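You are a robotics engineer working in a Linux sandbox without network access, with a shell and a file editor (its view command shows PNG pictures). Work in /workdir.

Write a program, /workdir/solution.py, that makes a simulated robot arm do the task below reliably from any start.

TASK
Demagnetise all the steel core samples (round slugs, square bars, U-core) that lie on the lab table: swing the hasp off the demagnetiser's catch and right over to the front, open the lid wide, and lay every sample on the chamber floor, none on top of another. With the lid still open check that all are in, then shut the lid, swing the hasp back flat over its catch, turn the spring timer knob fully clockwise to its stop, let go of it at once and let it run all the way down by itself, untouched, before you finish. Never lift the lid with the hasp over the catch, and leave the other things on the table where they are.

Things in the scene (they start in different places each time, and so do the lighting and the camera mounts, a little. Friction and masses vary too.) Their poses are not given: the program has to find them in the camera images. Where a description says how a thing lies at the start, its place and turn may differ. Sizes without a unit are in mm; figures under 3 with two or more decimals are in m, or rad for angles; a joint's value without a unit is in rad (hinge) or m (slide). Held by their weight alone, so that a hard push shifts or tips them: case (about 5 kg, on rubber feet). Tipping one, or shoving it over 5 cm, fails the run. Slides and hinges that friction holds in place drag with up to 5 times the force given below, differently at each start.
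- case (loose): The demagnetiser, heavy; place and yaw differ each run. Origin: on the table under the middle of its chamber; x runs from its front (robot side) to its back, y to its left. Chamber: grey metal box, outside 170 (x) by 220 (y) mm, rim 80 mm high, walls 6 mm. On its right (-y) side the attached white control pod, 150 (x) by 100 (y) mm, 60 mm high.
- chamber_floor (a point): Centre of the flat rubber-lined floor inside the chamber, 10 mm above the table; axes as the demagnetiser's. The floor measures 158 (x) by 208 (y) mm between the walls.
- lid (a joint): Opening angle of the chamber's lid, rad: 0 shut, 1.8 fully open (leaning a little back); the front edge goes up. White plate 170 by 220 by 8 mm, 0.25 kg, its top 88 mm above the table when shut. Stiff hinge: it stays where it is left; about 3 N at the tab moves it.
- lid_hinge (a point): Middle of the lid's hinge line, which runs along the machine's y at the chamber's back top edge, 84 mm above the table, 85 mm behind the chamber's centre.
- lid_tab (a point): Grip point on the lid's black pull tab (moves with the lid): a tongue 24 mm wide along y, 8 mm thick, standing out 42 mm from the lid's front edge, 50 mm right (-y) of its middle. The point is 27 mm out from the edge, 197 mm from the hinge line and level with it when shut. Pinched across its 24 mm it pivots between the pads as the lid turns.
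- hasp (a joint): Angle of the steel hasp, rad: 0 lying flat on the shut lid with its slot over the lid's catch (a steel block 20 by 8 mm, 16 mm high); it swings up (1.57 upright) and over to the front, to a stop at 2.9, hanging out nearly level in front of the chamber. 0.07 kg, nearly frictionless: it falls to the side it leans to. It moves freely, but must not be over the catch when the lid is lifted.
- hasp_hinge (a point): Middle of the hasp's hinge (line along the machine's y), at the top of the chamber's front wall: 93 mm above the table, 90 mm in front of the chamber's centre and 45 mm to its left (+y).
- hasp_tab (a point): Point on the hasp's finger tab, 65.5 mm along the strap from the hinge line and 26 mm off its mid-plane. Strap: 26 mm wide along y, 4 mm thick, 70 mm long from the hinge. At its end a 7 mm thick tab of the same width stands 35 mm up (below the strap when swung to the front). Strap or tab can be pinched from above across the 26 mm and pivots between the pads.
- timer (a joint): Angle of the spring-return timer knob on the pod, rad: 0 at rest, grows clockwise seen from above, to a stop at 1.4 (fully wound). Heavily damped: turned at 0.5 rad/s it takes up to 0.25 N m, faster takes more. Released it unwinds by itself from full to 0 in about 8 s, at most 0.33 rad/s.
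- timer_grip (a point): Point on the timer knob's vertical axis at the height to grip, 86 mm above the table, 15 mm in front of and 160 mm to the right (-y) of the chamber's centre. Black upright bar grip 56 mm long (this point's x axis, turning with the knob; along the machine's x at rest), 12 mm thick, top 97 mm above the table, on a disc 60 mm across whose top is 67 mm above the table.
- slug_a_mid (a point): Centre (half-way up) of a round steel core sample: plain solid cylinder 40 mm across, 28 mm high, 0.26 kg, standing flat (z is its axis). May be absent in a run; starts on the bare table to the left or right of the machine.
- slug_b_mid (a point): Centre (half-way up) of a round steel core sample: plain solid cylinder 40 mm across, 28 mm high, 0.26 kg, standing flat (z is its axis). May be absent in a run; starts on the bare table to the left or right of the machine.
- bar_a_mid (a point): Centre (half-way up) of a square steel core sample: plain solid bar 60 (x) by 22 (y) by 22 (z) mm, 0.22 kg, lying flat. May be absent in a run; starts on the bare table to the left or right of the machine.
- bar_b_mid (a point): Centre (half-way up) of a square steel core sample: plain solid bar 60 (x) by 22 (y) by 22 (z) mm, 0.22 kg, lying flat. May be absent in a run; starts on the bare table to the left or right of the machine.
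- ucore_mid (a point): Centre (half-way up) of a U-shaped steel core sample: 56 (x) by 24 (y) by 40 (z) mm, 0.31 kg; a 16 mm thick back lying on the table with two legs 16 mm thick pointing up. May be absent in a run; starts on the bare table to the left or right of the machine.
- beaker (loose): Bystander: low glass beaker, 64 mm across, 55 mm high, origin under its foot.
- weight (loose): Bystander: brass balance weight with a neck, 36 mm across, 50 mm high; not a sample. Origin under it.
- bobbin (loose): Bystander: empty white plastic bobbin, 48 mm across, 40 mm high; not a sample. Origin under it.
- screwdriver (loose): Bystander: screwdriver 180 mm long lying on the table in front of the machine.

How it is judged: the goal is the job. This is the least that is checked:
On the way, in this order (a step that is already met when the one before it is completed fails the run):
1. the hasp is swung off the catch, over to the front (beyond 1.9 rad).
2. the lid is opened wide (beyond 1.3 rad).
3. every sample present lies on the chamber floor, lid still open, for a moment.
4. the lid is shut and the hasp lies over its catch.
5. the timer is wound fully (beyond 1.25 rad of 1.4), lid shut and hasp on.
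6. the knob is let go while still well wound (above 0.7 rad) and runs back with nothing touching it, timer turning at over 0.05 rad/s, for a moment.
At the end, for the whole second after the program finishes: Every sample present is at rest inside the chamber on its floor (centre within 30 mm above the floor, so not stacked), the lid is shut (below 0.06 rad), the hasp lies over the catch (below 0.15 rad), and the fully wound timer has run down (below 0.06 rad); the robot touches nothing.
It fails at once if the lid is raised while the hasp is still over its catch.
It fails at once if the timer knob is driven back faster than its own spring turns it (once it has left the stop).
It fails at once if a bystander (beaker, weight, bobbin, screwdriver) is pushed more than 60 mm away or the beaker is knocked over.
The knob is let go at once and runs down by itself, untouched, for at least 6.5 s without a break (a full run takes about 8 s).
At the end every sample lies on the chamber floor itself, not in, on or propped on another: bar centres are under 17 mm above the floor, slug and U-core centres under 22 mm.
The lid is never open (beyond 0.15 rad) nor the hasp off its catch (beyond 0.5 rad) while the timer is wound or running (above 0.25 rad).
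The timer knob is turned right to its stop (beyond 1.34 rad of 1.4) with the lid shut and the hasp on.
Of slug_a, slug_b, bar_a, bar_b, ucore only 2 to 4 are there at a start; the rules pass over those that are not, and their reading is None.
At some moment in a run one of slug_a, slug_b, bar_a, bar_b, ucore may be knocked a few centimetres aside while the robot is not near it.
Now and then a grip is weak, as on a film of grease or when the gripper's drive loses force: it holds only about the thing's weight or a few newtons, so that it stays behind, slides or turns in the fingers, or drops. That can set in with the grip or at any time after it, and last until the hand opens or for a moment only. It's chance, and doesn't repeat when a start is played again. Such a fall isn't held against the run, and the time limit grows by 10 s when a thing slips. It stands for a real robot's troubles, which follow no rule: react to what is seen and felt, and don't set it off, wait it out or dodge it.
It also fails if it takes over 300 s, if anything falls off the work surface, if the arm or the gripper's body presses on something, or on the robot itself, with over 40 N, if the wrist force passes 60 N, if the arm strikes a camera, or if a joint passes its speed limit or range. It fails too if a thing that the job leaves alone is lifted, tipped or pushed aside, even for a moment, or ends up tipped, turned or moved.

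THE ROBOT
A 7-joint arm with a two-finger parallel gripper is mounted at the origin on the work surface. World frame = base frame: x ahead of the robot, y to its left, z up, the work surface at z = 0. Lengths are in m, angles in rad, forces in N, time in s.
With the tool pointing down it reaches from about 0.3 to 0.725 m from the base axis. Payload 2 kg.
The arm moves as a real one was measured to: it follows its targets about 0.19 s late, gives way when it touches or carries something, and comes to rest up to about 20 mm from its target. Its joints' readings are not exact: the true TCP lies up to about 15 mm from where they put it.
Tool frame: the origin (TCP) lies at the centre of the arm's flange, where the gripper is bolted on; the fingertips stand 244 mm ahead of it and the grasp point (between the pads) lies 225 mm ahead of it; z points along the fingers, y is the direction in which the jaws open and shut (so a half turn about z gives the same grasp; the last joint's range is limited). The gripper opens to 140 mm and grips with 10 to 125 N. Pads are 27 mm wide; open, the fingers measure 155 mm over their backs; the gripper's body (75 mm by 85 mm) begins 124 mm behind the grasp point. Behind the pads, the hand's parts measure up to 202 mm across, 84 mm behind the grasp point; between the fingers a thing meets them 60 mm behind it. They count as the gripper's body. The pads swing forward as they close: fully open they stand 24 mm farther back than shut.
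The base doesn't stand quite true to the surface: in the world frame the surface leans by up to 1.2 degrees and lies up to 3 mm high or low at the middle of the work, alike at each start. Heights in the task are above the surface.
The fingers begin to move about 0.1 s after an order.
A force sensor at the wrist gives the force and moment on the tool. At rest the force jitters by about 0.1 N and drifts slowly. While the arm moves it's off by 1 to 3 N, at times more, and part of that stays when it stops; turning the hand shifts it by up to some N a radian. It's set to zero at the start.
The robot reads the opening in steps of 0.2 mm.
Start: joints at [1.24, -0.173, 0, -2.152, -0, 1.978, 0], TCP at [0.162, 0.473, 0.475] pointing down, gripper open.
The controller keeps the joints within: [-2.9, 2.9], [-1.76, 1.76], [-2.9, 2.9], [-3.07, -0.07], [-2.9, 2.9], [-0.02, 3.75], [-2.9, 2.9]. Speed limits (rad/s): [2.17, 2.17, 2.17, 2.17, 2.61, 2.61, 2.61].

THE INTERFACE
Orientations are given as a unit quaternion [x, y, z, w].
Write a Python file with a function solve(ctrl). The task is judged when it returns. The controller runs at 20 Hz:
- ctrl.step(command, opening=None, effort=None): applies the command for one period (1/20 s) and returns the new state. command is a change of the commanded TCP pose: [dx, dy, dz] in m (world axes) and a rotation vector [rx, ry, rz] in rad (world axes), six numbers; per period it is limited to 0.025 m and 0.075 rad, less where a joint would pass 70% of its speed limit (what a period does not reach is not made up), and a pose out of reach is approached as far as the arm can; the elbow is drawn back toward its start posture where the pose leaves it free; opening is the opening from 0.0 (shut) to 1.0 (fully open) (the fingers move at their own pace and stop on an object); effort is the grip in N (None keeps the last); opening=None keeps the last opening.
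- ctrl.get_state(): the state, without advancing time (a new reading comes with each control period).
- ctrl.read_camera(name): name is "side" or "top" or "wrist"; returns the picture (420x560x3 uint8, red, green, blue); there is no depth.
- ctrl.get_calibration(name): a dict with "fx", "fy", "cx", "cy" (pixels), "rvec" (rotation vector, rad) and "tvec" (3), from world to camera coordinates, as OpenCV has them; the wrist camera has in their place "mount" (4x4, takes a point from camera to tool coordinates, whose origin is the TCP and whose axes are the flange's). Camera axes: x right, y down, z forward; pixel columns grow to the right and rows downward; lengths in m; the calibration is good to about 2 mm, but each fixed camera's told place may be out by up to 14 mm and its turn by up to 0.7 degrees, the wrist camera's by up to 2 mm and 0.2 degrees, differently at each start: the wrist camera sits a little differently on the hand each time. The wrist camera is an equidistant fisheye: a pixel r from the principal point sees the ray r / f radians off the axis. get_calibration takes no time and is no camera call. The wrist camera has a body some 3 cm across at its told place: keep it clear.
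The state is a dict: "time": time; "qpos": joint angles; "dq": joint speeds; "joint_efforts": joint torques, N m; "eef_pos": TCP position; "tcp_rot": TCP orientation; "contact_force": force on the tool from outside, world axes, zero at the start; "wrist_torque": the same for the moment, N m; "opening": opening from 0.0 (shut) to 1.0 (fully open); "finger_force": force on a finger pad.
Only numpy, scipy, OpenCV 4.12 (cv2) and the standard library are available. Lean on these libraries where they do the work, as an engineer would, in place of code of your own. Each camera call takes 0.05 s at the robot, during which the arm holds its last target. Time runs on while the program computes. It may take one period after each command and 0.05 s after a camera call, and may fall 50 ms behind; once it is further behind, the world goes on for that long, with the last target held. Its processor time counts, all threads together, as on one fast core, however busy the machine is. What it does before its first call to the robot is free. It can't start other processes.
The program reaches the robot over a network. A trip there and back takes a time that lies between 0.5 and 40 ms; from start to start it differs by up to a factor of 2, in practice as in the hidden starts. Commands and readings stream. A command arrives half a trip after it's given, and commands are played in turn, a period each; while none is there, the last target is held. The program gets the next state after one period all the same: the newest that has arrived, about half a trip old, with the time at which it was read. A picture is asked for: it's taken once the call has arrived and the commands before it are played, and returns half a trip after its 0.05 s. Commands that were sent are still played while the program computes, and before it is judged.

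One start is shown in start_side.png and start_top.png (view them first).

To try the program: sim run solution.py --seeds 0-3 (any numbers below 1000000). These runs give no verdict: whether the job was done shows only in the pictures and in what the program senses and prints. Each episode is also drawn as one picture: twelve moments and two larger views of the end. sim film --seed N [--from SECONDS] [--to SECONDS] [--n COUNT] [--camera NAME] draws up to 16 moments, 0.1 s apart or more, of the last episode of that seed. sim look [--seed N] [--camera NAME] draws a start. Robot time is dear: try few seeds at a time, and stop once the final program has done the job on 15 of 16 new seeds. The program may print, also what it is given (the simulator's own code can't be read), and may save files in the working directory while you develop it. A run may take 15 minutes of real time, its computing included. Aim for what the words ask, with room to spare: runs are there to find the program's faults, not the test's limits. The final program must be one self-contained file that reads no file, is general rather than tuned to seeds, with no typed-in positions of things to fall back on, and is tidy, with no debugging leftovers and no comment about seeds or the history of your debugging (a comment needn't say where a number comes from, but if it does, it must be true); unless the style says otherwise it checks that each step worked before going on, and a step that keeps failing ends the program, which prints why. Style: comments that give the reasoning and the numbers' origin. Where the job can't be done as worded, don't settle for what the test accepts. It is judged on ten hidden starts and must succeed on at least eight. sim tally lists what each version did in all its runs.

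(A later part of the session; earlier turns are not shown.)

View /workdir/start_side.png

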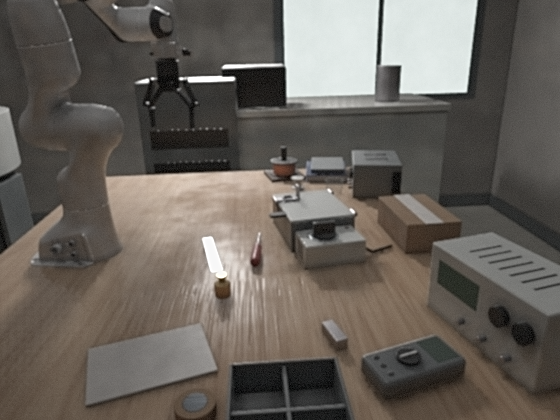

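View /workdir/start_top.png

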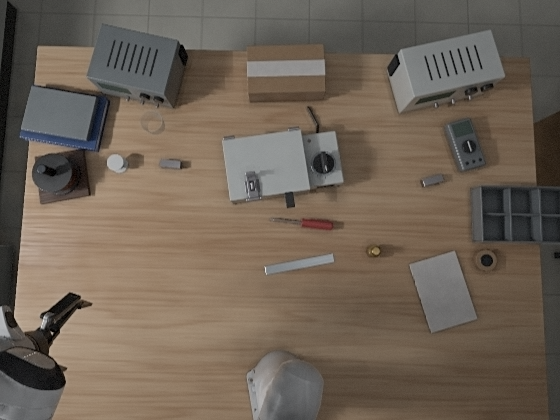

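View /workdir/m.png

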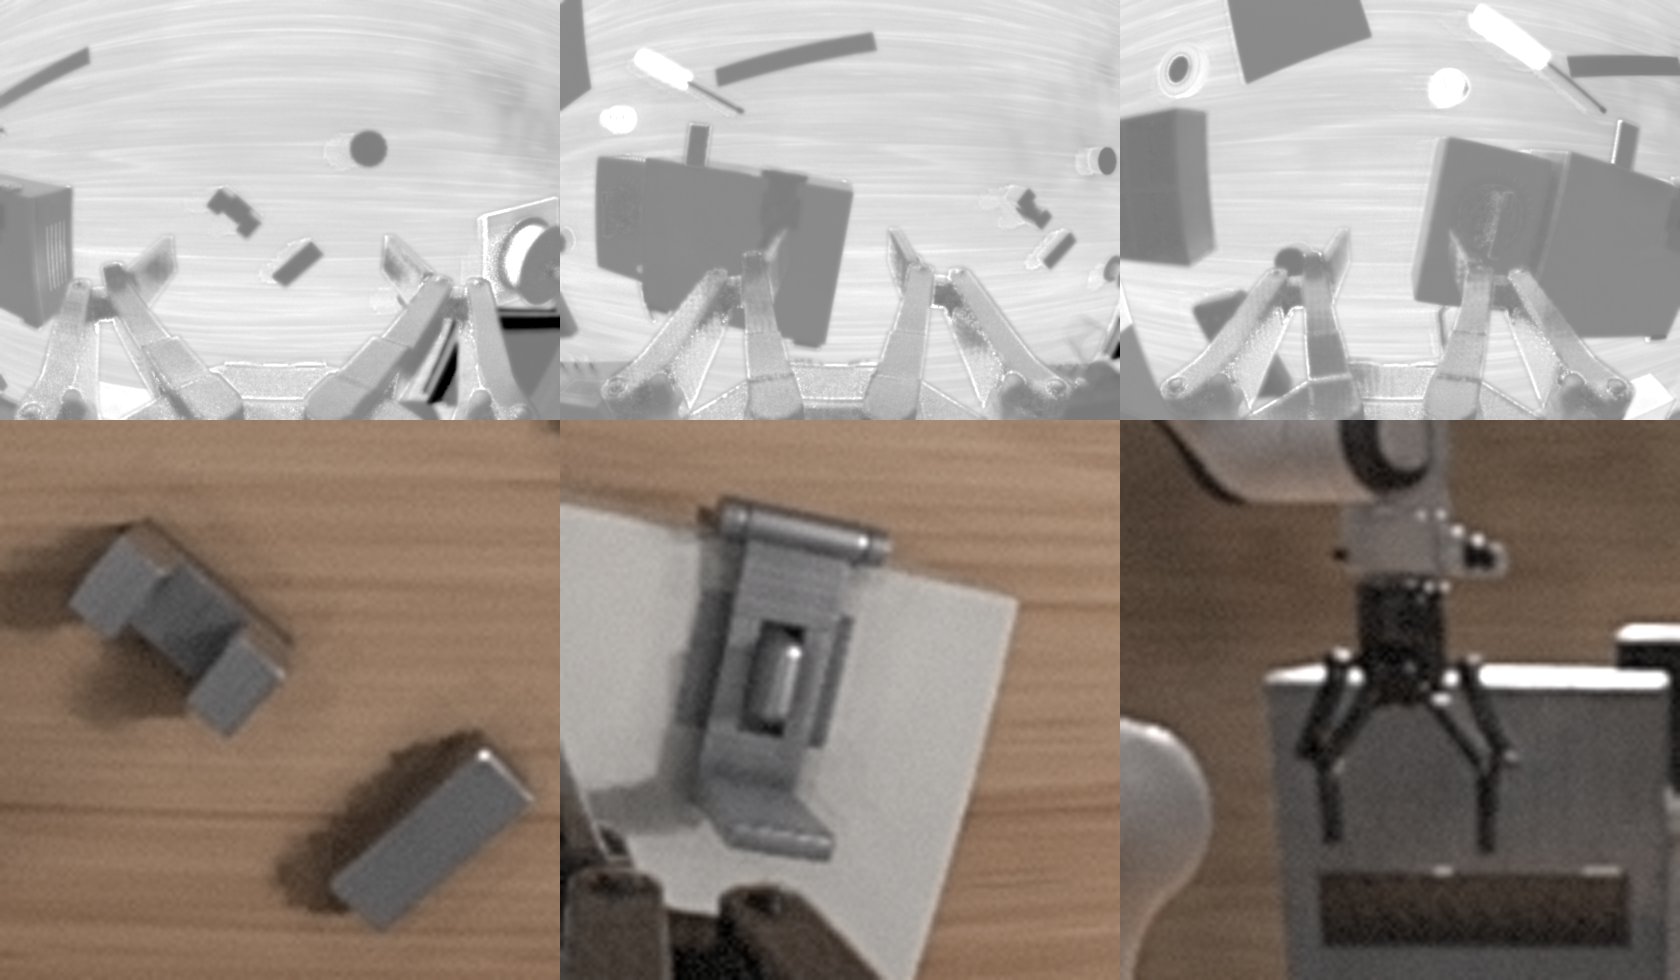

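```bash
cd /workdir; mkdir -p src; cat > src/a_head.py <<'E'
"""Demagnetise the steel core samples.

Order of work: find the machine, hasp off, lid open, samples in, count them, lid shut,
hasp on, wind the timer, let it run down.  Every step is checked by sight or touch and is
repeated if it did not work; a step that keeps failing ends the program with a message.

The joint readings put the hand up to 15 mm wrong and the fixed cameras are worse, so
they only say where to look.  Everything that is touched is measured with the wrist
camera from just above it: the reading's error is then the same when looking and when
gripping, and cancels.

Lengths are in m.  Sizes are the task sheet's unless a comment says otherwise.
"""
from collections import deque
from dataclasses import dataclass

import cv2
import numpy as np
from scipy.optimize import least_squares
from scipy.spatial.transform import Rotation

cv2.setNumThreads(1)        # processor time of all threads counts, so more would not help

DT = 0.05                   # control period, s
UP = np.array([0.0, 0.0, 1.0])


class Failure(Exception):
    """A step kept failing; the text says which and why."""


def turn(yaw):
    return Rotation.from_rotvec([0.0, 0.0, yaw])


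def wrap(angle, period=2 * np.pi):
    return (angle + period / 2) % period - period / 2


@dataclass
class Pose:
    """A rigid frame in the world."""
    origin: np.ndarray
    rot: Rotation

    def world(self, points):
        return np.asarray(points, float) @ self.rot.as_matrix().T + self.origin

    def local(self, points):
        return (np.asarray(points, float) - self.origin) @ self.rot.as_matrix()

    @property
    def yaw(self):
        x_axis = self.rot.apply([1.0, 0.0, 0.0])
        return np.arctan2(x_axis[1], x_axis[0])


# ----------------------------------------------------------------------------- the hand

TIP = 0.244                 # flange to the shut fingertips
STROKE = 0.140
PAD_WIDTH = 0.027
PAD_THICK = 0.0075          # (155 mm over the backs - 140 mm opening) / 2


def tip_retreat(gap):
    """How far the fingertips stand behind their shut place at this opening.

    The pads ride on swinging links; a 100 mm link gives the sheet's 24 mm at 140 mm.
    """
    return 0.1 * (1 - np.sqrt(1 - (gap / 0.2 - 0.049) ** 2))


def hand_parts(gap):
    """The hand as convex pieces in the tool frame, each given by two rectangles
    (half width in x, inner y, outer y, z).  The finger links are drawn generously:
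    the sheet gives 202 mm across them at 140 mm opening, so 31 mm beyond each pad."""
    half, tip = gap / 2, TIP - tip_retreat(gap)
    pad = (PAD_WIDTH / 2, half, half + PAD_THICK)
    knuckle = (0.016, half, half + 0.033)
    finger = [[(*pad, tip), (*pad, tip - 0.060)],
              [(*pad, tip - 0.055), (*knuckle, tip - 0.072)],
              [(*knuckle, tip - 0.072), (0.020, 0.0, max(0.066, half + 0.005), 0.085)],
              [(0.040, 0.0, 0.066, 0.101), (0.045, 0.0, 0.050, 0.0)]]
    return [np.array([[sx * x, side * y, z] for x, inner, outer, z in piece
                      for y in (inner, outer) for sx in (-1, 1)])
            for piece in finger for side in (-1, 1)]


def spanned(corners, count):
    """Points along every line between two corners of a convex piece."""
    first, second = np.triu_indices(len(corners), 1)
    share = np.linspace(0, 1, count)[:, None, None]
    return (corners[first] * (1 - share) + corners[second] * share).reshape(-1, 3)

E
cat > src/b_view.py <<'E'

# ----------------------------------------------------------------------------- pictures

class View:
    """One picture together with the camera's pose when it was taken."""

    def __init__(self, image, calibration, state):
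        self.image = image
        self.focal = np.array([calibration["fx"], calibration["fy"]])
        self.centre = np.array([calibration["cx"], calibration["cy"]])
        self.fisheye = "mount" in calibration
        self.free = np.ones(image.shape[:2], np.float32)    # 0 where the hand is in the way
        if self.fisheye:
            tool = Pose(np.array(state["eef_pos"]), Rotation.from_quat(state["tcp_rot"]))
            mount = np.array(calibration["mount"])
            self.pose = Pose(tool.world(mount[:3, 3]),
                             tool.rot * Rotation.from_matrix(mount[:3, :3]))
            for part in hand_parts(state["opening"] * STROKE):
                outline = self.project(tool.world(spanned(part, 3)))
                cv2.fillConvexPoly(self.free, cv2.convexHull(np.int32(outline)), 0)
            self.free = cv2.erode(self.free, np.ones((13, 13), np.uint8))
        else:
            rot = Rotation.from_rotvec(np.ravel(calibration["rvec"])).inv()
            self.pose = Pose(-rot.apply(np.ravel(calibration["tvec"])), rot)
        # Logarithms make both channels independent of the light's strength.  The offset
        # keeps the noise of nearly black pixels down.
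        rgb = cv2.GaussianBlur(image.astype(np.float32), (0, 0), 0.6) + 8
        self.light = np.log(rgb.mean(axis=2))
        self.warmth = np.log(rgb[..., 0] / rgb[..., 2])     # wood about 0.4, steel about 0

    def project(self, points):
        p = self.pose.local(points)
        if self.fisheye:
            radius = np.hypot(p[..., 0], p[..., 1]) + 1e-12
            scale = np.arctan2(radius, p[..., 2]) / radius
        else:
            scale = 1 / p[..., 2]
        return p[..., :2] * scale[..., None] * self.focal + self.centre

    def rays(self, pixels):
        xy = (np.asarray(pixels, float) - self.centre) / self.focal
        z = np.ones(xy.shape[:-1])
        if self.fisheye:
            angle = np.linalg.norm(xy, axis=-1)
            xy, z = xy * np.sinc(angle / np.pi)[..., None], np.cos(angle)
        return np.concatenate([xy, z[..., None]], axis=-1) @ self.pose.rot.as_matrix().T

    def edge_strength(self, pixels, normals):
        """Contrast across a line through each pixel; 0 where it is hidden."""
        ahead, behind = pixels + normals, pixels - normals
        light = sample(self.light, ahead) - sample(self.light, behind)
        warmth = sample(self.warmth, ahead) - sample(self.warmth, behind)
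        seen = np.minimum(sample(self.free, ahead), sample(self.free, behind)) > 0.99
        return np.hypot(light, 1.5 * warmth) * seen


def sample(channel, pixels):
    """Bilinear look-up of an array of pixels; 0 outside the picture."""
    flat = np.float32(pixels).reshape(-1, 2)
    rows = np.pad(flat, ((0, -len(flat) % 256), (0, 0))).reshape(-1, 256, 2)
    values = cv2.remap(channel, rows, None, cv2.INTER_LINEAR)
    return values.ravel()[:len(flat)].reshape(np.shape(pixels)[:-1])


def plan_grid(x_range, y_range, height, cell):
    """World points of a level grid, rows along x and columns along y."""
    x, y = np.meshgrid(np.arange(*x_range, cell), np.arange(*y_range, cell), indexing="ij")
    return np.stack([x, y, np.full_like(x, height)], axis=-1)


def along(*corners, step=0.004):
    """Points on a line through the corners, and the line's direction at each: (n, 2, 3)."""
    pieces = []
    for a, b in zip(np.array(corners[:-1], float), np.array(corners[1:], float)):
        length = np.linalg.norm(b - a)
        count = max(2, int(length / step))
        points = a + np.outer((np.arange(count) + 0.5) / count, b - a)
        pieces.append(np.stack([points, np.tile((b - a) / length, (count, 1))], axis=1))
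    return np.concatenate(pieces)


def rectangle(x0, x1, y0, y1, z, step=0.004):
    return along((x0, y0, z), (x1, y0, z), (x1, y1, z), (x0, y1, z), (x0, y0, z), step=step)


def project_edges(view, pose, edges):
    """Pixels of a model's edge points and the unit normals of the edges in the picture."""
    pixels = view.project(pose.world(edges[:, 0]))
    tangent = view.project(pose.world(edges[:, 0] + 0.001 * edges[:, 1])) - pixels
    normals = tangent[:, ::-1] * [1, -1]
    return pixels, normals / (np.linalg.norm(normals, axis=1, keepdims=True) + 1e-9)


def edge_score(views, pose, edges, slack=1):
    """Share (0 to 1) of a model's visible edges that the pictures show within `slack` px."""
    shifts = np.arange(-slack, slack + 1)[:, None, None]
    total, seen = 0.0, 0.0
    for view in views:
        pixels, normals = project_edges(view, pose, edges)
        strength = view.edge_strength(pixels + shifts * normals, normals).max(axis=0)
        total += np.tanh(strength / 0.25).sum()
        seen += (sample(view.free, pixels) > 0.99).sum()
    return total / max(seen, 0.3 * len(edges) * len(views))


def slide_to_edges(view, pose, edges, reach):
    """Coarse alignment: the level shift within `reach` that puts most edges on contrast."""
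    pixels, normals = project_edges(view, pose, edges)
    shifts = plan_grid((-reach, reach), (-reach, reach), 0.0, 0.002).reshape(-1, 3)
    moved = view.project(pose.world(edges[:, 0]) + shifts[:, None])
    score = np.tanh(view.edge_strength(moved, 1.5 * normals) / 0.25).mean(axis=1)
    return score.max(), Pose(pose.origin + shifts[score.argmax()], pose.rot)


def fit_edges(views, pose, edges, reaches=(8, 5, 3, 2)):
    """Refine a pose: match each model edge point to the nearest strong contrast along its
    normal, solve for the pose, and repeat with a shorter search."""
    start = pose

    def posed(p):
        return Pose(start.origin + p[:3], Rotation.from_rotvec(p[3:]) * start.rot)

    def misfit(p, matches):
        trial = posed(p)
        offsets = [((view.project(trial.world(points)) - found) * normals).sum(axis=1)
                   for view, points, found, normals in matches]
        # The table is level to about 0.02 rad; weigh that like a few dozen edge points.
        lean = trial.rot.apply(UP)[:2] / 0.02
        return np.concatenate(offsets + [np.tile(lean, 8)])

    p = np.zeros(6)
    for reach in reaches:
        shifts = np.arange(-reach, reach + 0.1, 0.25)
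        nearness = np.exp(-0.5 * (shifts / reach) ** 2)[:, None]
        matches = []
        for view in views:
            pixels, normals = project_edges(view, posed(p), edges)
            strength = view.edge_strength(pixels + shifts[:, None, None] * normals, normals)
            best = (strength * nearness).argmax(axis=0)
            good = (strength.max(axis=0) > 0.1) & (strength.min(axis=0) > 0)
            found = pixels + shifts[best, None] * normals
            matches.append((view, edges[good, 0], found[good], normals[good]))
        p = least_squares(misfit, p, args=(matches,), loss="cauchy", f_scale=reach / 3,
                          x_scale=0.01, max_nfev=10).x
    return posed(p)


# ----------------------------------------------------------------------------- the machine
# All in the machine's frame: origin on the table under the chamber, x back, y left.

HALF_X, HALF_Y = 0.085, 0.110               # chamber and lid, outside
INNER_X, INNER_Y = 0.079, 0.104
FLOOR, RIM, LID_TOP, POD_TOP = 0.010, 0.080, 0.088, 0.060
POD_HALF_X, POD_END = 0.075, -0.210
KNOB = np.array([-0.015, -0.160, 0.0])
KNOB_TOP = 0.097


@dataclass
class Flap:
    """A part that swings about a line along the machine's y."""
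    name: str
    hinge: np.ndarray
    sense: int              # +1 if opening is a positive turn about y
    stop: float
    pinch: np.ndarray       # the point to pinch, from the hinge, with the flap shut
    overlap: float          # how far the fingertips reach below that point
    width: float
    effort: float
    edges: np.ndarray       # outline from the hinge, with the flap shut

    def frame(self, machine, angle):
        swing = Rotation.from_rotvec([0.0, self.sense * angle, 0.0])
        return Pose(machine.world(self.hinge), machine.rot * swing)

    def point(self, machine, angle):
        return self.frame(machine, angle).world(self.pinch)

    def angle_of(self, machine, point):
        """The flap's angle if its pinch point is here."""
        x, _, z = machine.local(point) - self.hinge
        swing = np.arctan2(self.pinch[2], self.pinch[0]) - np.arctan2(z, x)
        return wrap(self.sense * swing - self.stop / 2) + self.stop / 2

    def seen_angle(self, views, machine):
        angles = np.arange(0.0, self.stop + 0.001, 0.02)
        scores = [edge_score(views, self.frame(machine, a), self.edges) for a in angles]
        return angles[np.argmax(scores)], max(scores)


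# The lid is pinched 3 mm farther out than its named point and with the ends of the pads,
# so that the pads' corners stay 10 mm clear of the lid's edge all the way round.
LID = Flap("lid", np.array([HALF_X, 0.0, 0.084]), +1, 1.8,
           pinch=np.array([-0.200, -0.050, 0.0]), overlap=0.013, width=0.024, effort=45.0,
           edges=np.concatenate([
               along((-0.03, -HALF_Y, 0), (-0.170, -HALF_Y, 0), (-0.170, HALF_Y, 0),
                     (-0.03, HALF_Y, 0), step=0.008),
               along((-0.170, -0.062, 0), (-0.212, -0.062, 0), (-0.212, -0.038, 0),
                     (-0.170, -0.038, 0))]))
# The hasp weighs 0.7 N, so a light pinch holds it and lets it pivot easily.
HASP = Flap("hasp", np.array([-0.090, 0.045, 0.093]), -1, 2.9,
            pinch=np.array([0.0655, 0.0, 0.024]), overlap=0.013, width=0.026, effort=20.0,
            edges=np.concatenate([
                along((0.010, -0.013, 0), (0.066, -0.013, 0), (0.066, -0.013, 0.035),
                      (0.066, 0.013, 0.035), (0.066, 0.013, 0), (0.010, 0.013, 0), step=0.002)]))

POD_EDGES = along((-POD_HALF_X, -0.130, POD_TOP), (-POD_HALF_X, POD_END, POD_TOP),
                  (POD_HALF_X, POD_END, POD_TOP), (POD_HALF_X, -0.130, POD_TOP))
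SHUT_EDGES = np.concatenate([
    rectangle(-HALF_X, HALF_X, -HALF_Y, HALF_Y, LID_TOP), POD_EDGES,
    along((-HALF_X, -0.062, LID_TOP), (-0.127, -0.062, LID_TOP), (-0.127, -0.038, LID_TOP),
          (-HALF_X, -0.038, LID_TOP))])


def spot_machine(top):
    """Rough pose of the shut machine from the top camera, by template matching in a plan
    view: a grey lid and pod on wood, with a black tab and a black knob."""
    cell = 0.004
    grid = plan_grid((0.15, 0.95), (-0.55, 0.55), LID_TOP, cell)
    pixels = top.project(grid)
    warmth, light = sample(top.warmth, pixels), sample(top.light, pixels)
    grey = np.clip(1 - warmth / np.median(warmth), 0, 1)
    dark = np.clip(np.median(light) - light, 0, 1)
    plan = np.dstack([grey, dark]).astype(np.float32)
    patch = plan_grid((-0.24, 0.24), (-0.26, 0.26), 0.0, cell)
    best = (-np.inf, None)
    for yaw in np.arange(-0.7, 0.71, 0.05):
        x, y, _ = np.moveaxis(Pose(np.zeros(3), turn(yaw)).local(patch), -1, 0)
        body = (((abs(x) < HALF_X) & (abs(y) < HALF_Y))
                | ((abs(x) < POD_HALF_X) & (y < 0) & (y > POD_END)))
        black = ((np.hypot(x - KNOB[0], y - KNOB[1]) < 0.03)
                 | ((abs(x + 0.106) < 0.021) & (abs(y + 0.05) < 0.012)))
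        ring = (cv2.dilate(np.uint8(body), np.ones((15, 15), np.uint8)) > 0) & ~body & ~black
        template = np.dstack([body / body.sum() - ring / ring.sum(),
                              0.5 * (black / black.sum() - body / body.sum())])
        _, score, _, (col, row) = cv2.minMaxLoc(
            cv2.matchTemplate(plan, np.float32(template), cv2.TM_CCORR))
        if score > best[0]:
            best = (score, Pose((grid[row, col] - patch[0, 0]) * [1, 1, 0], turn(yaw)))
    if best[0] < 0.5:       # a perfect match would score about 1.4
        raise Failure("the demagnetiser is not in the top picture")
    return fit_level(top, best[1])


def fit_level(view, pose, reach=0.012):
    """The best of a few yaws, each slid over the picture."""
    trials = [slide_to_edges(view, Pose(pose.origin, turn(d) * pose.rot), SHUT_EDGES[::2], reach)
              for d in np.arange(-0.04, 0.041, 0.02)]
    return max(trials, key=lambda trial: trial[0])[1]

E
cat > t2.py <<'E'
import pickle,glob,time
exec(open('src/a_head.py').read()+open('src/b_view.py').read())
np.set_printoptions(precision=4,suppress=True,linewidth=200)
D=pickle.load(open(glob.glob('d/ex1*')[0],'rb'))
V=[View(im,D['cal'][n],s) for n,im,s in D['shots']]
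t=time.time();m=spot_machine(V[0]);print(m.origin,m.yaw,time.time()-t)
W=[v for v in V if v.fisheye][1:]
out=[]
for v in [V[0]]+W[3:8]+W[8:10]:
    t=time.time()
    p=m
    if v.fisheye:
        p=fit_level(v,m,.04); p=fit_edges([v],p,SHUT_EDGES)
        print(p.origin,p.rot.as_rotvec(),edge_score([v],p,SHUT_EDGES),time.time()-t,LID.seen_angle([v],p),HASP.seen_angle([v],p))
    im=cv2.resize(np.uint8(v.image[...,::-1]*(0.6+.4*v.free[...,None])),None,fx=1.5,fy=1.5,interpolation=cv2.INTER_CUBIC)
    for u in np.vstack([v.project(p.world(SHUT_EDGES[:,0])),v.project(HASP.frame(p,0).world(HASP.edges[:,0]))]): cv2.circle(im,tuple(np.int32((u+.5)*1.5)),1,(0,255,0),-1)
    out.append(im)
cv2.imwrite('m.png',np.vstack([np.hstack(out[i:i+2]) for i in (0,2,4)]))
E
python3 t2.py
```

View /workdir/m.png

```text
[ 0.536 -0.102  0.   ] -0.1799999999999995 0.13830161094665527
[ 0.5353 -0.1141  0.0105] [-0.0046 -0.0141 -0.198 ] 0.9129429722691441 0.1973283290863037 (np.float64(0.0), np.float64(0.9166365123930431)) (np.float64(0.9400000000000001), np.float64(0.6638589507167779))
[ 0.5349 -0.1125  0.0093] [-0.0069 -0.0095 -0.1953] 0.9029854439400338 0.16842198371887207 (np.float64(0.02), np.float64(0.9122374471028646)) (np.float64(0.04), np.float64(0.6807254585059913))
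[ 0.5346 -0.1145  0.0063] [-0.0049 -0.0035 -0.1926] 0.8993546241937682 0.16454696655273438 (np.float64(0.04), np.float64(0.9033468034532335)) (np.float64(0.04), np.float64(0.6745332358539968))
[ 0.535  -0.1128 -0.0004] [-0.0006 -0.01   -0.1902] 0.8825871893700133 0.16511130332946777 (np.float64(0.02), np.float64(0.9106547658036395)) (np.float64(1.36), np.float64(0.863658587137858))
[ 0.5346 -0.1121  0.0001] [-0.0085 -0.0032 -0.1899] 0.8444903903537326 0.17674040794372559 (np.float64(0.02), np.float64(0.850908781352796)) (np.float64(0.08), np.float64(0.7497079637315538))
[ 0.535  -0.1128  0.0089] [-0.0003 -0.0034 -0.1895] 0.9060836791992187 0.17284154891967773 (np.float64(0.04), np.float64(0.8975422235182774)) (np.float64(0.9), np.float64(0.817167485801919))
[ 0.534  -0.1122  0.0073] [ 0.      0.     -0.1953] 0.5661204 0.1821601390838623 (np.float64(0.0), np.float32(0.7646116)) (np.float64(0.06), np.float64(0.6431810932774698))
```

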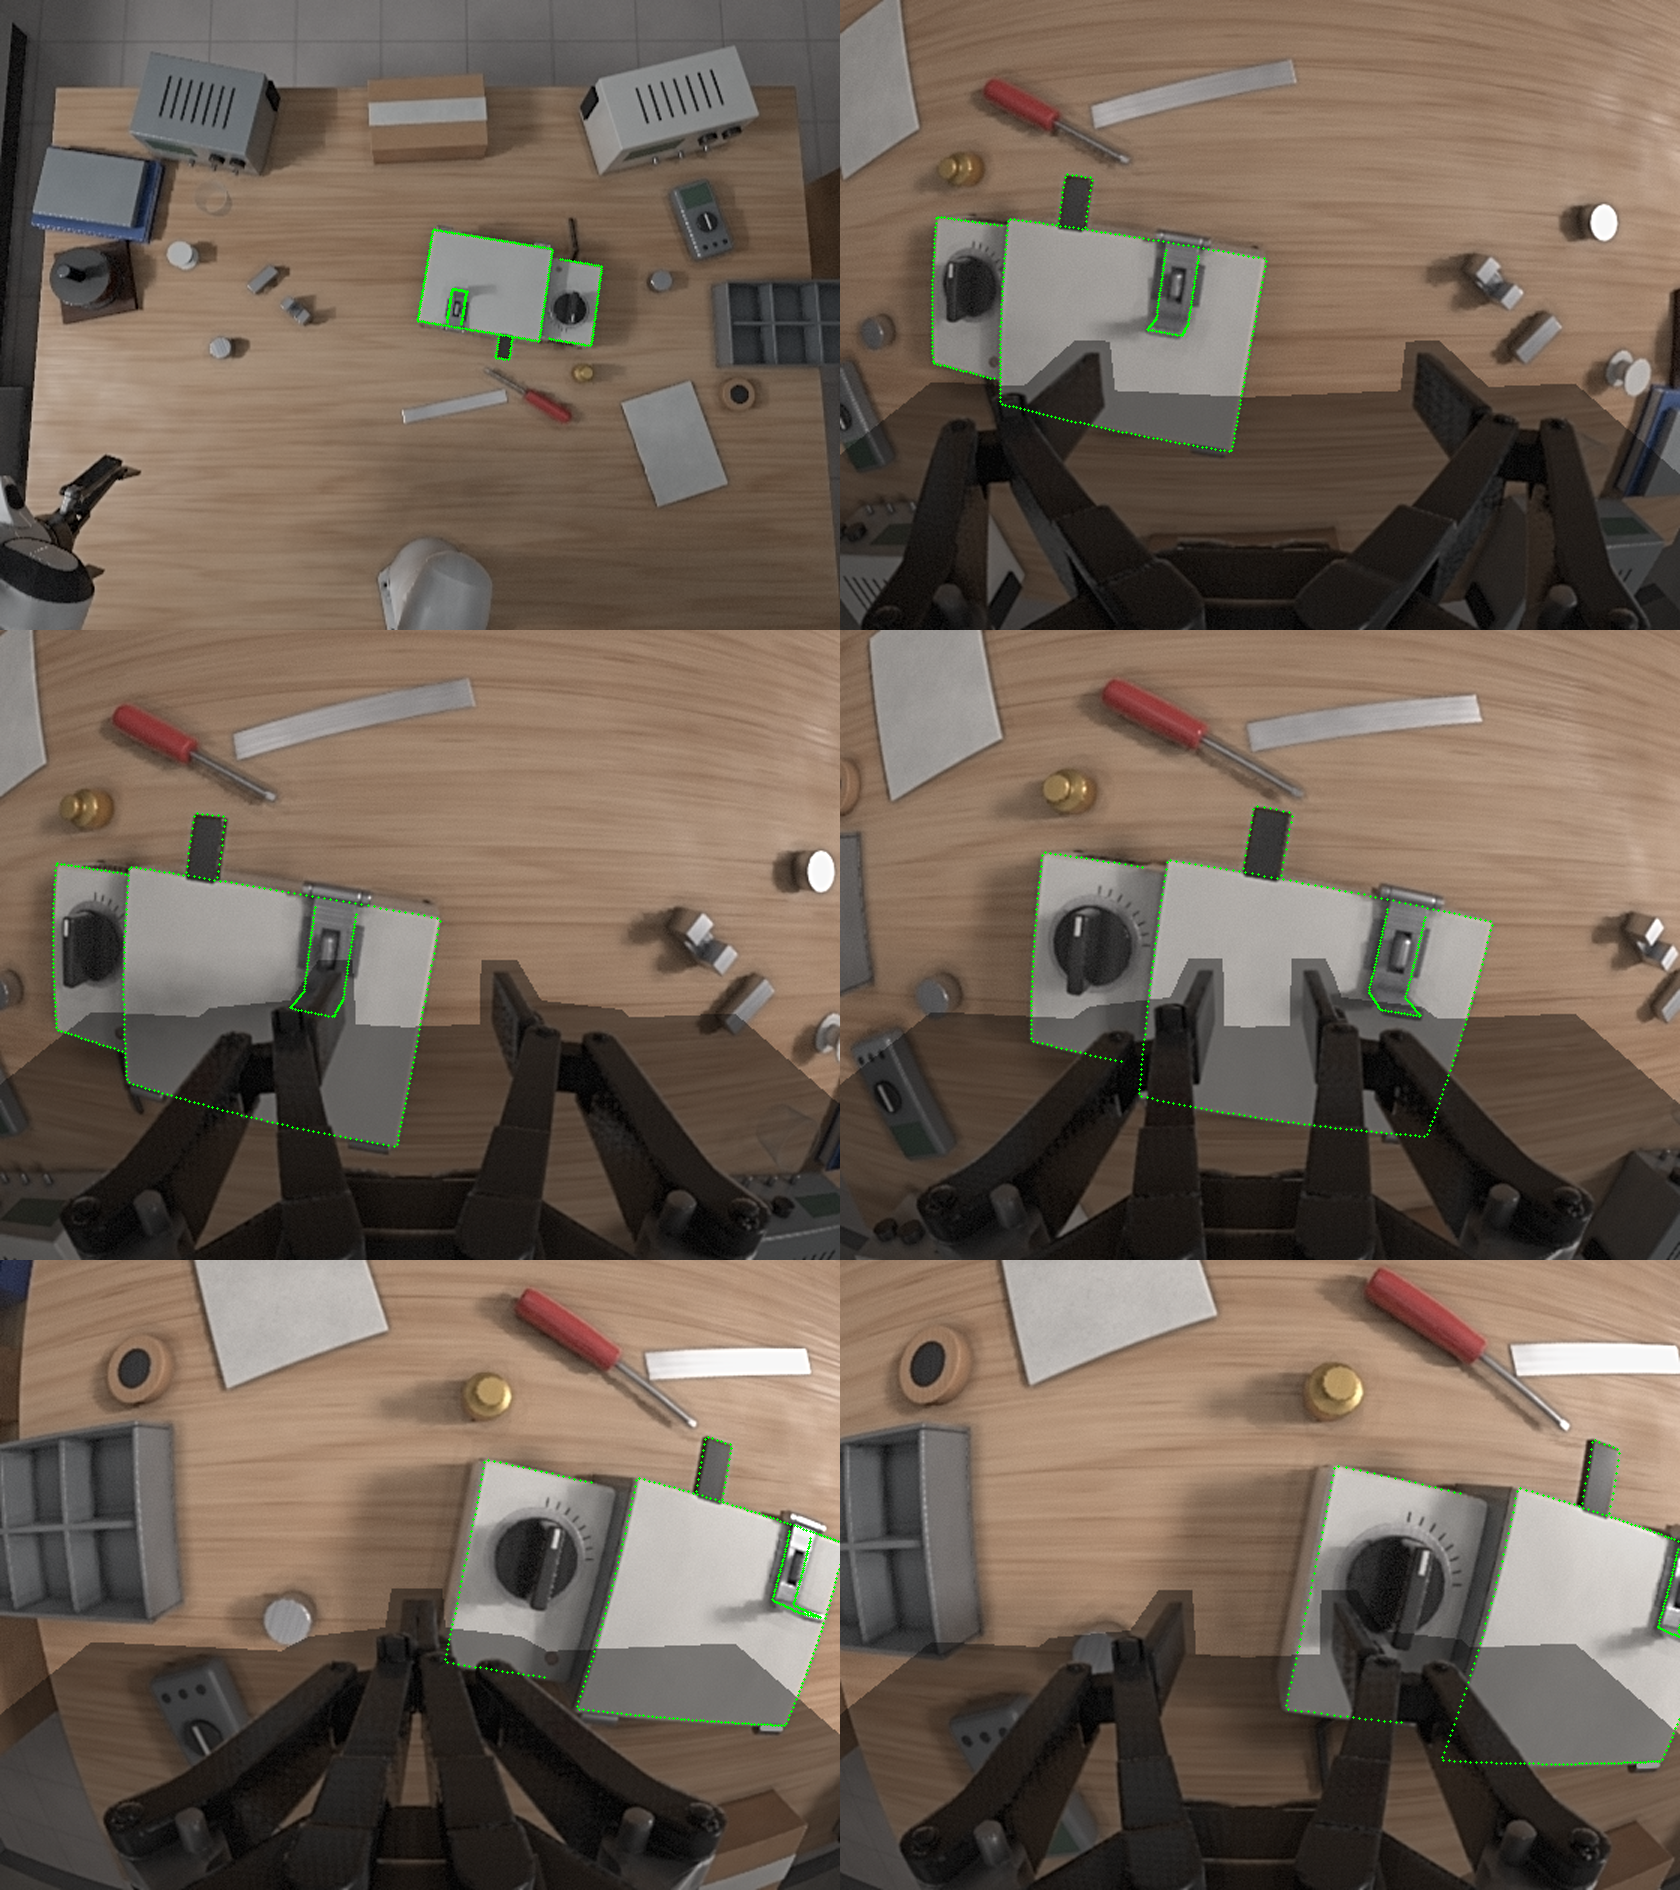

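```bash
cd /workdir; python3 - <<'E'
s=open('src/a_head.py').read()
a=s.index('def hand_parts'); b=s.index('def spanned')
s=s[:a]+'''def hand_parts(gap):
    """The fingers and palm as convex pieces in the tool frame, each given by two rectangles
    (half width in x, inner y, outer y, z).  The sheet gives 202 mm across the links at
    140 mm opening, so 31 mm beyond each pad; the rest is read off the wrist picture."""
    half, tip = gap / 2, TIP - tip_retreat(gap)
    pad = (PAD_WIDTH / 2, half, half + PAD_THICK)
    knuckle = (0.014, half, half + 0.033)
    finger = [[(*pad, tip), (*pad, tip - 0.062)],
              [(*pad, tip - 0.058), (*knuckle, tip - 0.072)],
              [(*knuckle, tip - 0.072), (0.018, 0.006 + 0.2 * half, 0.066, 0.085)],
              [(0.022, 0.0, 0.066, 0.092), (0.038, 0.0, 0.066, 0.050)]]
    return [np.array([[sx * x, side * y, z] for x, inner, outer, z in piece
                      for y in (inner, outer) for sx in (-1, 1)])
            for piece in finger for side in (-1, 1)]


'''+s[b:]
open('src/a_head.py','w').write(s)
E
cat > src/d_arm.py <<'E'

# ----------------------------------------------------------------------------- the arm

class Blocked(Exception):
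    """The hand met something where the way should have been free."""


class Arm:
    """Moves the fingertips, always pointing down, to goals [x, y, z, yaw].

    The joints stick and the arm sags, so it stops short of its target.  An integrator
    (`trim`) adds to the command whatever it takes to bring the measured tips to the goal.
    """

    DOWN = Rotation.from_rotvec([np.pi, 0.0, 0.0])      # yaw 0: camera on the robot's side
    BUMP = 20.0         # N; well above the sensor's errors, half the limit for the hand's body

    def __init__(self, ctrl):
        self.ctrl = ctrl
        self.calibration = {name: ctrl.get_calibration(name) for name in ("top", "wrist")}
        self.state = ctrl.get_state()
        self.sent = Pose(np.array(self.state["eef_pos"]), self.rot)
        self.trim, self.rot_trim = np.zeros(3), np.zeros(3)
        self.goal = np.append(self.tip, Pose(self.tip, self.rot).yaw)
        self.recent = deque([self.goal] * 8, maxlen=8)
        self.forces = deque([np.zeros(3)], maxlen=3)
        self.opening, self.effort = 1.0, 40.0

    @property
    def rot(self):
        return Rotation.from_quat(self.state["tcp_rot"])

    @property
    def tip(self):
        return np.array(self.state["eef_pos"]) + self.rot.apply([0.0, 0.0, TIP])

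    @property
    def gap(self):
        return self.state["opening"] * STROKE

    @property
    def force(self):
        return np.mean(self.forces, axis=0)

    @property
    def time(self):
        return self.state["time"]

    def step(self, goal, trim_along=np.eye(3), trim_turn=True):
        """One control period toward `goal`.  `trim_along` projects the error that the
        integrator may act on: against something rigid it would only build up force."""
        self.goal = np.array(goal, float)
        self.recent.append(self.goal)
        # The arm is due where the goal was about 0.23 s ago (its lag plus the network's).
        due = np.mean(list(self.recent)[:-2], axis=0)
        # A gain of 2.5 /s leaves a wide phase margin with that lag.
        self.trim = np.clip(self.trim + 2.5 * DT * trim_along @ (due[:3] - self.tip), -0.04, 0.04)
        if trim_turn:
            error = (turn(due[3]) * self.DOWN * self.rot.inv()).as_rotvec()
            self.rot_trim = np.clip(self.rot_trim + 1.5 * DT * error, -0.04, 0.04)
        origin = self.goal[:3] + self.trim + TIP * UP
        rot = Rotation.from_rotvec(self.rot_trim) * turn(self.goal[3]) * self.DOWN
        shift = limited(origin - self.sent.origin, 0.024)
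        twist = limited((rot * self.sent.rot.inv()).as_rotvec(), 0.07)
        self.sent = Pose(self.sent.origin + shift, Rotation.from_rotvec(twist) * self.sent.rot)
        self.state = self.ctrl.step(np.r_[shift, twist], opening=self.opening, effort=self.effort)
        self.forces.append(np.array(self.state["contact_force"]))

    def wait(self, seconds):
        """Hold the command as it is."""
        for _ in range(round(seconds / DT)):
            self.step(self.goal, np.zeros((3, 3)), trim_turn=False)

    def stop_here(self):
        """Make the present place the goal, dropping the lead that the command had."""
        self.goal = np.append(self.tip, self.goal[3])
        self.recent.extend([self.goal] * 8)

    def move(self, *waypoints, speed=0.3):
        """Go through the waypoints at a steady pace.  A 0.35 s running mean rounds off
        the start, the corners and the end."""
        path = np.array([self.goal, *waypoints], float)
        legs = np.diff(path, axis=0)
        durations = np.maximum(np.linalg.norm(legs[:, :3], axis=1) / speed, abs(legs[:, 3]) / 1.1)
        times = np.r_[0.0, np.cumsum(durations + 1e-6)]
        ticks = np.arange(-5 * DT, times[-1] + 7 * DT, DT)
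        goals = [np.convolve(np.interp(ticks, times, axis), np.ones(7) / 7, "valid")
                 for axis in path.T]
        start_force = self.force
        for goal in np.transpose(goals):
            self.step(goal)
            if np.linalg.norm(self.force) > max(self.BUMP, np.linalg.norm(start_force) + 8):
                self.stop_here()
                raise Blocked(f"bumped into something at {self.tip.round(3)}")

    def settle(self, tolerance=0.0015, patience=2.0):
        """Let the integrator bring the tips to the goal and to rest."""
        tips = deque(maxlen=4)
        for _ in range(round(patience / DT)):
            self.step(self.goal)
            tips.append(self.tip)
            if len(tips) == 4 and np.linalg.norm(tips - self.goal[:3], axis=1).max() < tolerance:
                break

    def lower(self, height, speed=0.04, touch=5.0):
        """Go straight down to `height`; stop and return True on feeling `touch` newtons."""
        free, goal = self.force[2], self.goal.copy()
        for _ in range(round(((goal[2] - height) / speed + 1.5) / DT)):
            goal[2] = max(height, goal[2] - speed * DT)
            self.step(goal)
            if self.force[2] - free > touch:
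                self.stop_here()
                self.goal[:2] = goal[:2]
                return True
            if self.tip[2] < height + 0.001:
                break
        return False

    def rise(self, height, speed=0.2):
        self.move([*self.goal[:2], max(height, self.goal[2]), self.goal[3]], speed=speed)

    def set_gap(self, gap, effort=None):
        """Order an opening; the fingers move during whatever the arm does next."""
        self.opening = float(np.clip(gap / STROKE, 0.0, 1.0))
        self.effort = effort or self.effort

    def await_fingers(self):
        """Wait until the fingers, which start 0.1 s late, have stopped; return the opening."""
        self.wait(0.2)
        gaps = deque(maxlen=4)
        for _ in range(60):
            self.wait(DT)
            gaps.append(self.gap)
            if len(gaps) == 4 and np.ptp(gaps) < 0.0005:
                break
        return self.gap

    def look(self, camera="wrist"):
        """A picture with the hand at rest, so that the joint readings belong to it."""
        tips = deque(maxlen=3)
        for _ in range(30):
            self.wait(DT)
            tips.append(self.tip)
            if len(tips) == 3 and np.ptp(tips, axis=0).max() < 0.0005:
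                break
        image = self.ctrl.read_camera(camera)
        self.state = self.ctrl.get_state()
        return View(image, self.calibration[camera], self.state)


def limited(vector, length):
    return vector * min(1.0, length / (np.linalg.norm(vector) + 1e-12))

E
cat > dev.py <<'E'

# ---- development harness (not part of the solution)
import pickle as _pk, sys as _sys, time as _time, traceback as _tb, hashlib as _h
np.set_printoptions(precision=4,suppress=True,linewidth=170)
_solve=solve
class _Rec:
    def __init__(s,c): s.c=c; s.D=dict(cal={n:c.get_calibration(n) for n in('top','side','wrist')},shots=[],log=[])
    def step(s,cmd,opening=None,effort=None):
        st=s.c.step(cmd,opening=opening,effort=effort)
        f=_sys._getframe(1); a=f.f_locals.get('self')
        s.D['log'].append((a.goal.copy(),a.trim.copy(),st,f.f_back.f_code.co_name,opening)); return st
    def get_state(s): return s.c.get_state()
    def get_calibration(s,n): return s.c.get_calibration(n)
    def read_camera(s,n):
        im=s.c.read_camera(n); s.D['shots'].append((n,im,s.c.get_state())); return im
def solve(ctrl):
    r=_Rec(ctrl)
    try: _solve(r)
    except Exception: print(_tb.format_exc())
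    tag='%d'%(abs(r.D['cal']['top']['tvec'][0])*1e7%1e5)
    print('REC',tag); _pk.dump(r.D,open('/workdir/d/r%s.pk'%tag,'wb'))
E
cat > src/x_test.py <<'E'
def swing(arm, machine, flap, target, speed=0.08):
    radius=np.linalg.norm(flap.pinch)
    drop=(flap.overlap+tip_retreat(flap.width))*UP
    start=flap.angle_of(machine,arm.tip+drop)
    n=int(abs(target-start)*radius/speed/DT*1.3)
    free=arm.force
    for k,u in enumerate(np.r_[0.5-0.5*np.cos(np.linspace(0,np.pi,n)),np.ones(15)]):
        a=start+(target-start)*u
        p=flap.point(machine,a); t=flap.point(machine,a+1e-3)-p; t/=np.linalg.norm(t)
        T=np.outer(t,t)
        f=arm.force-free; side=f-T@f
        arm.trim+=(side-limited(side,3.0))*0.0001
        arm.step(np.r_[p-drop,machine.yaw],T)
        if k%6==0: print('  %.2f %.2f'%(a,flap.angle_of(machine,arm.tip+drop)),(f@t).round(1),side.round(1),(arm.trim*1e3).round(),round(arm.gap*1e3,1))
        if np.linalg.norm(f)>25: arm.stop_here(); break
def pinch(arm,machine,flap,a):
    p=flap.point(machine,a)-(flap.overlap+tip_retreat(flap.width))*UP
    arm.set_gap(flap.width+0.024,flap.effort)
    arm.move(np.r_[p[:2],arm.goal[2],machine.yaw],np.r_[p+0.04*UP,machine.yaw]);arm.settle(0.002)
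    print('low',arm.lower(p[2]),arm.tip-p,arm.time);arm.settle();print(arm.tip-p,arm.time)
    arm.look();arm.set_gap(0);print('gap',arm.await_fingers(),arm.force,arm.time);arm.look()
def solve(ctrl):
    arm=Arm(ctrl)
    m=spot_machine(arm.look('top'));print(m.origin,m.yaw)
    arm.move([.5,.35,.25,0]);arm.look()
    arm.move([.58,.3,.2,0]);arm.look()
    vs=[]
    for p in ([.07,.04,.21],[.05,-.08,.17]):
        arm.move(np.r_[m.world(p),m.yaw]);vs.append(arm.look())
        if len(vs)==1: m=fit_level(vs[0],m,.04)
        q=fit_edges(vs[-1:],m,SHUT_EDGES);print(q.origin,q.rot.as_rotvec(),arm.time)
    m=fit_edges(vs,q,SHUT_EDGES);print(m.origin,m.rot.as_rotvec(),arm.time)
    pinch(arm,m,HASP,0);swing(arm,m,HASP,2.8)
    arm.set_gap(.05);arm.await_fingers();arm.rise(.17);arm.look()
    pinch(arm,m,LID,0);swing(arm,m,LID,1.72,.1)
    arm.set_gap(.05);arm.await_fingers();arm.rise(.33);arm.look()
    arm.set_gap(.14)
    arm.move(np.r_[m.world([0,-.03,.33]),m.yaw]);arm.look()
    arm.move(np.r_[m.world([0.0,0,.2]),m.yaw]);arm.look()
    arm.move(np.r_[m.world([0.03,0,.13]),m.yaw]);arm.look();arm.look('top')
    arm.set_gap(0.04)
    arm.move(np.r_[m.world([0.0,0,.04]),m.yaw]);arm.settle()
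    print(arm.lower(-.01,.03),m.local(arm.tip),arm.force);arm.wait(.5);print(m.local(arm.tip),arm.force);arm.look()
    arm.rise(.2);arm.set_gap(.14)
    arm.move([.45,-.3,.25,0],[.55,-.38,.25,0]);arm.look()
E
cat src/a_head.py src/b_view.py src/d_arm.py src/x_test.py dev.py > run.py; sim run run.py --seeds 0
```

```text
seed 0: ran (47.19 s, 0.33 s of it while the program computed)
  peaks (forces smoothed over 0.04 s; joint_speed as a share of its limit): {'wrist_N': 13.69, 'joint_speed': 0.56}
  printed:
    [ 0.536 -0.102  0.   ] -0.1799999999999995
    [ 0.5352 -0.1134  0.008 ] [-0.0059 -0.0129 -0.1941] 6.275
    [ 0.5355 -0.1142  0.0051] [-0.0083 -0.0133 -0.1936] 7.95
    [ 0.5353 -0.1143  0.006 ] [-0.012  -0.0139 -0.1936] 7.95
    low False [-0.0001  0.0002  0.0005] 12.0
    [-0.0004  0.0002  0.0007] 13.75
    gap 0.024852000000000003 [ 2.1071 -2.1095 -0.6008] 14.3667
      0.02 0.02 0.0 [0. 0. 0.] [-7.  1.  5.] 24.9
      0.08 0.02 -0.1 [-0.2 -0.1 -0.1] [-7.  1.  5.] 24.9
      0.27 0.05 -2.8 [-1.3  0.1 -1. ] [-8.  1.  6.] 24.9
      0.56 0.21 -3.5 [-2.4 -0.4 -3. ] [-13.   2.  11.] 24.9
      0.93 0.63 -3.6 [-1.2 -0.6 -3.8] [-20.   3.  14.] 24.9
      1.34 1.09 -2.4 [ 0.4 -1.5 -4.7] [-22.   3.  13.] 24.9
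      1.76 1.51 -0.9 [ 2.5 -1.9 -4.5] [-23.   3.  11.] 24.9
      2.14 1.92 1.0 [ 6.5 -1.2 -4.9] [-22.   3.   9.] 24.9
      2.46 2.19 -1.0 [ 5.7 -0.3 -1.8] [-21.   3.   4.] 24.9
      2.69 2.48 -1.6 [ 4.3  1.1 -0.4] [-21.   3.  -3.] 24.9
      2.79 2.65 -1.9 [4.3 1.5 0. ] [-21.   3.  -9.] 24.9
      2.80 2.78 -3.6 [3.9 2.  0.1] [-20.   3. -13.] 24.9
      2.80 2.80 -4.6 [4.5 1.5 0.1] [-19.   4. -14.] 24.9
    low False [ 0.0015 -0.0005 -0.0008] 24.15
    [-0.0007  0.0003  0.0004] 25.85
    gap 0.021660000000000002 [ 3.3591 -3.3099 -0.977 ] 26.4667
      0.00 0.00 0.0 [0. 0. 0.] [-7.  1.  5.] 21.7
      0.02 0.00 -0.2 [ 0.  0. -0.] [-7.  1.  5.] 21.7
      0.08 0.00 -3.2 [ 0.8 -0.1 -0. ] [-7.  1.  7.] 21.7
      0.16 0.04 -6.4 [ 1.9 -0.2 -0.3] [-6.  1. 15.] 21.7
      0.28 0.17 -8.0 [ 3.5 -1.4 -1. ] [-4.  0. 24.] 21.7
      0.42 0.33 -7.7 [ 4.3 -1.2 -1.9] [-2. -0. 28.] 21.7
      0.58 0.48 -7.7 [ 5.3 -1.6 -3.5] [ 0. -1. 29.] 21.7
      0.76 0.65 -7.3 [ 6.9 -1.5 -6.5] [ 4. -1. 27.] 21.7
      0.94 0.79 -7.1 [ 5.6 -0.6 -7.4] [ 8. -2. 26.] 21.7
      1.11 0.96 -7.6 [ 3.2 -0.5 -6.4] [16. -4. 27.] 21.4
      1.27 1.16 -8.3 [ 2.   0.4 -5.9] [22. -5. 28.] 21.4
      1.42 1.34 -7.9 [ 1.1  1.1 -5.2] [24. -5. 27.] 21.4
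      1.54 1.48 -7.8 [ 0.4  1.  -4.3] [24. -5. 26.] 21.4
      1.63 1.59 -8.0 [-0.1  0.7 -4.6] [22. -4. 25.] 21.4
      1.70 1.67 -8.3 [-0.2  1.1 -4.1] [21. -4. 24.] 21.4
      1.72 1.72 -8.3 [-0.3  1.  -3.9] [20. -3. 23.] 21.4
      1.72 1.73 -8.3 [-0.4  0.9 -3.9] [19. -3. 23.] 21.4
      1.72 1.73 -8.4 [-0.4  0.9 -4. ] [17. -2. 22.] 21.4
    True [-0.0067 -0.      0.0111] [-2.7888 -0.918   7.7638]
    [-0.0066 -0.      0.0112] [-5.2066 -0.7943  9.1474]
    REC 66157
seed 0 drawn, picture: /workdir/pics/film_2_0.png
1 run
```

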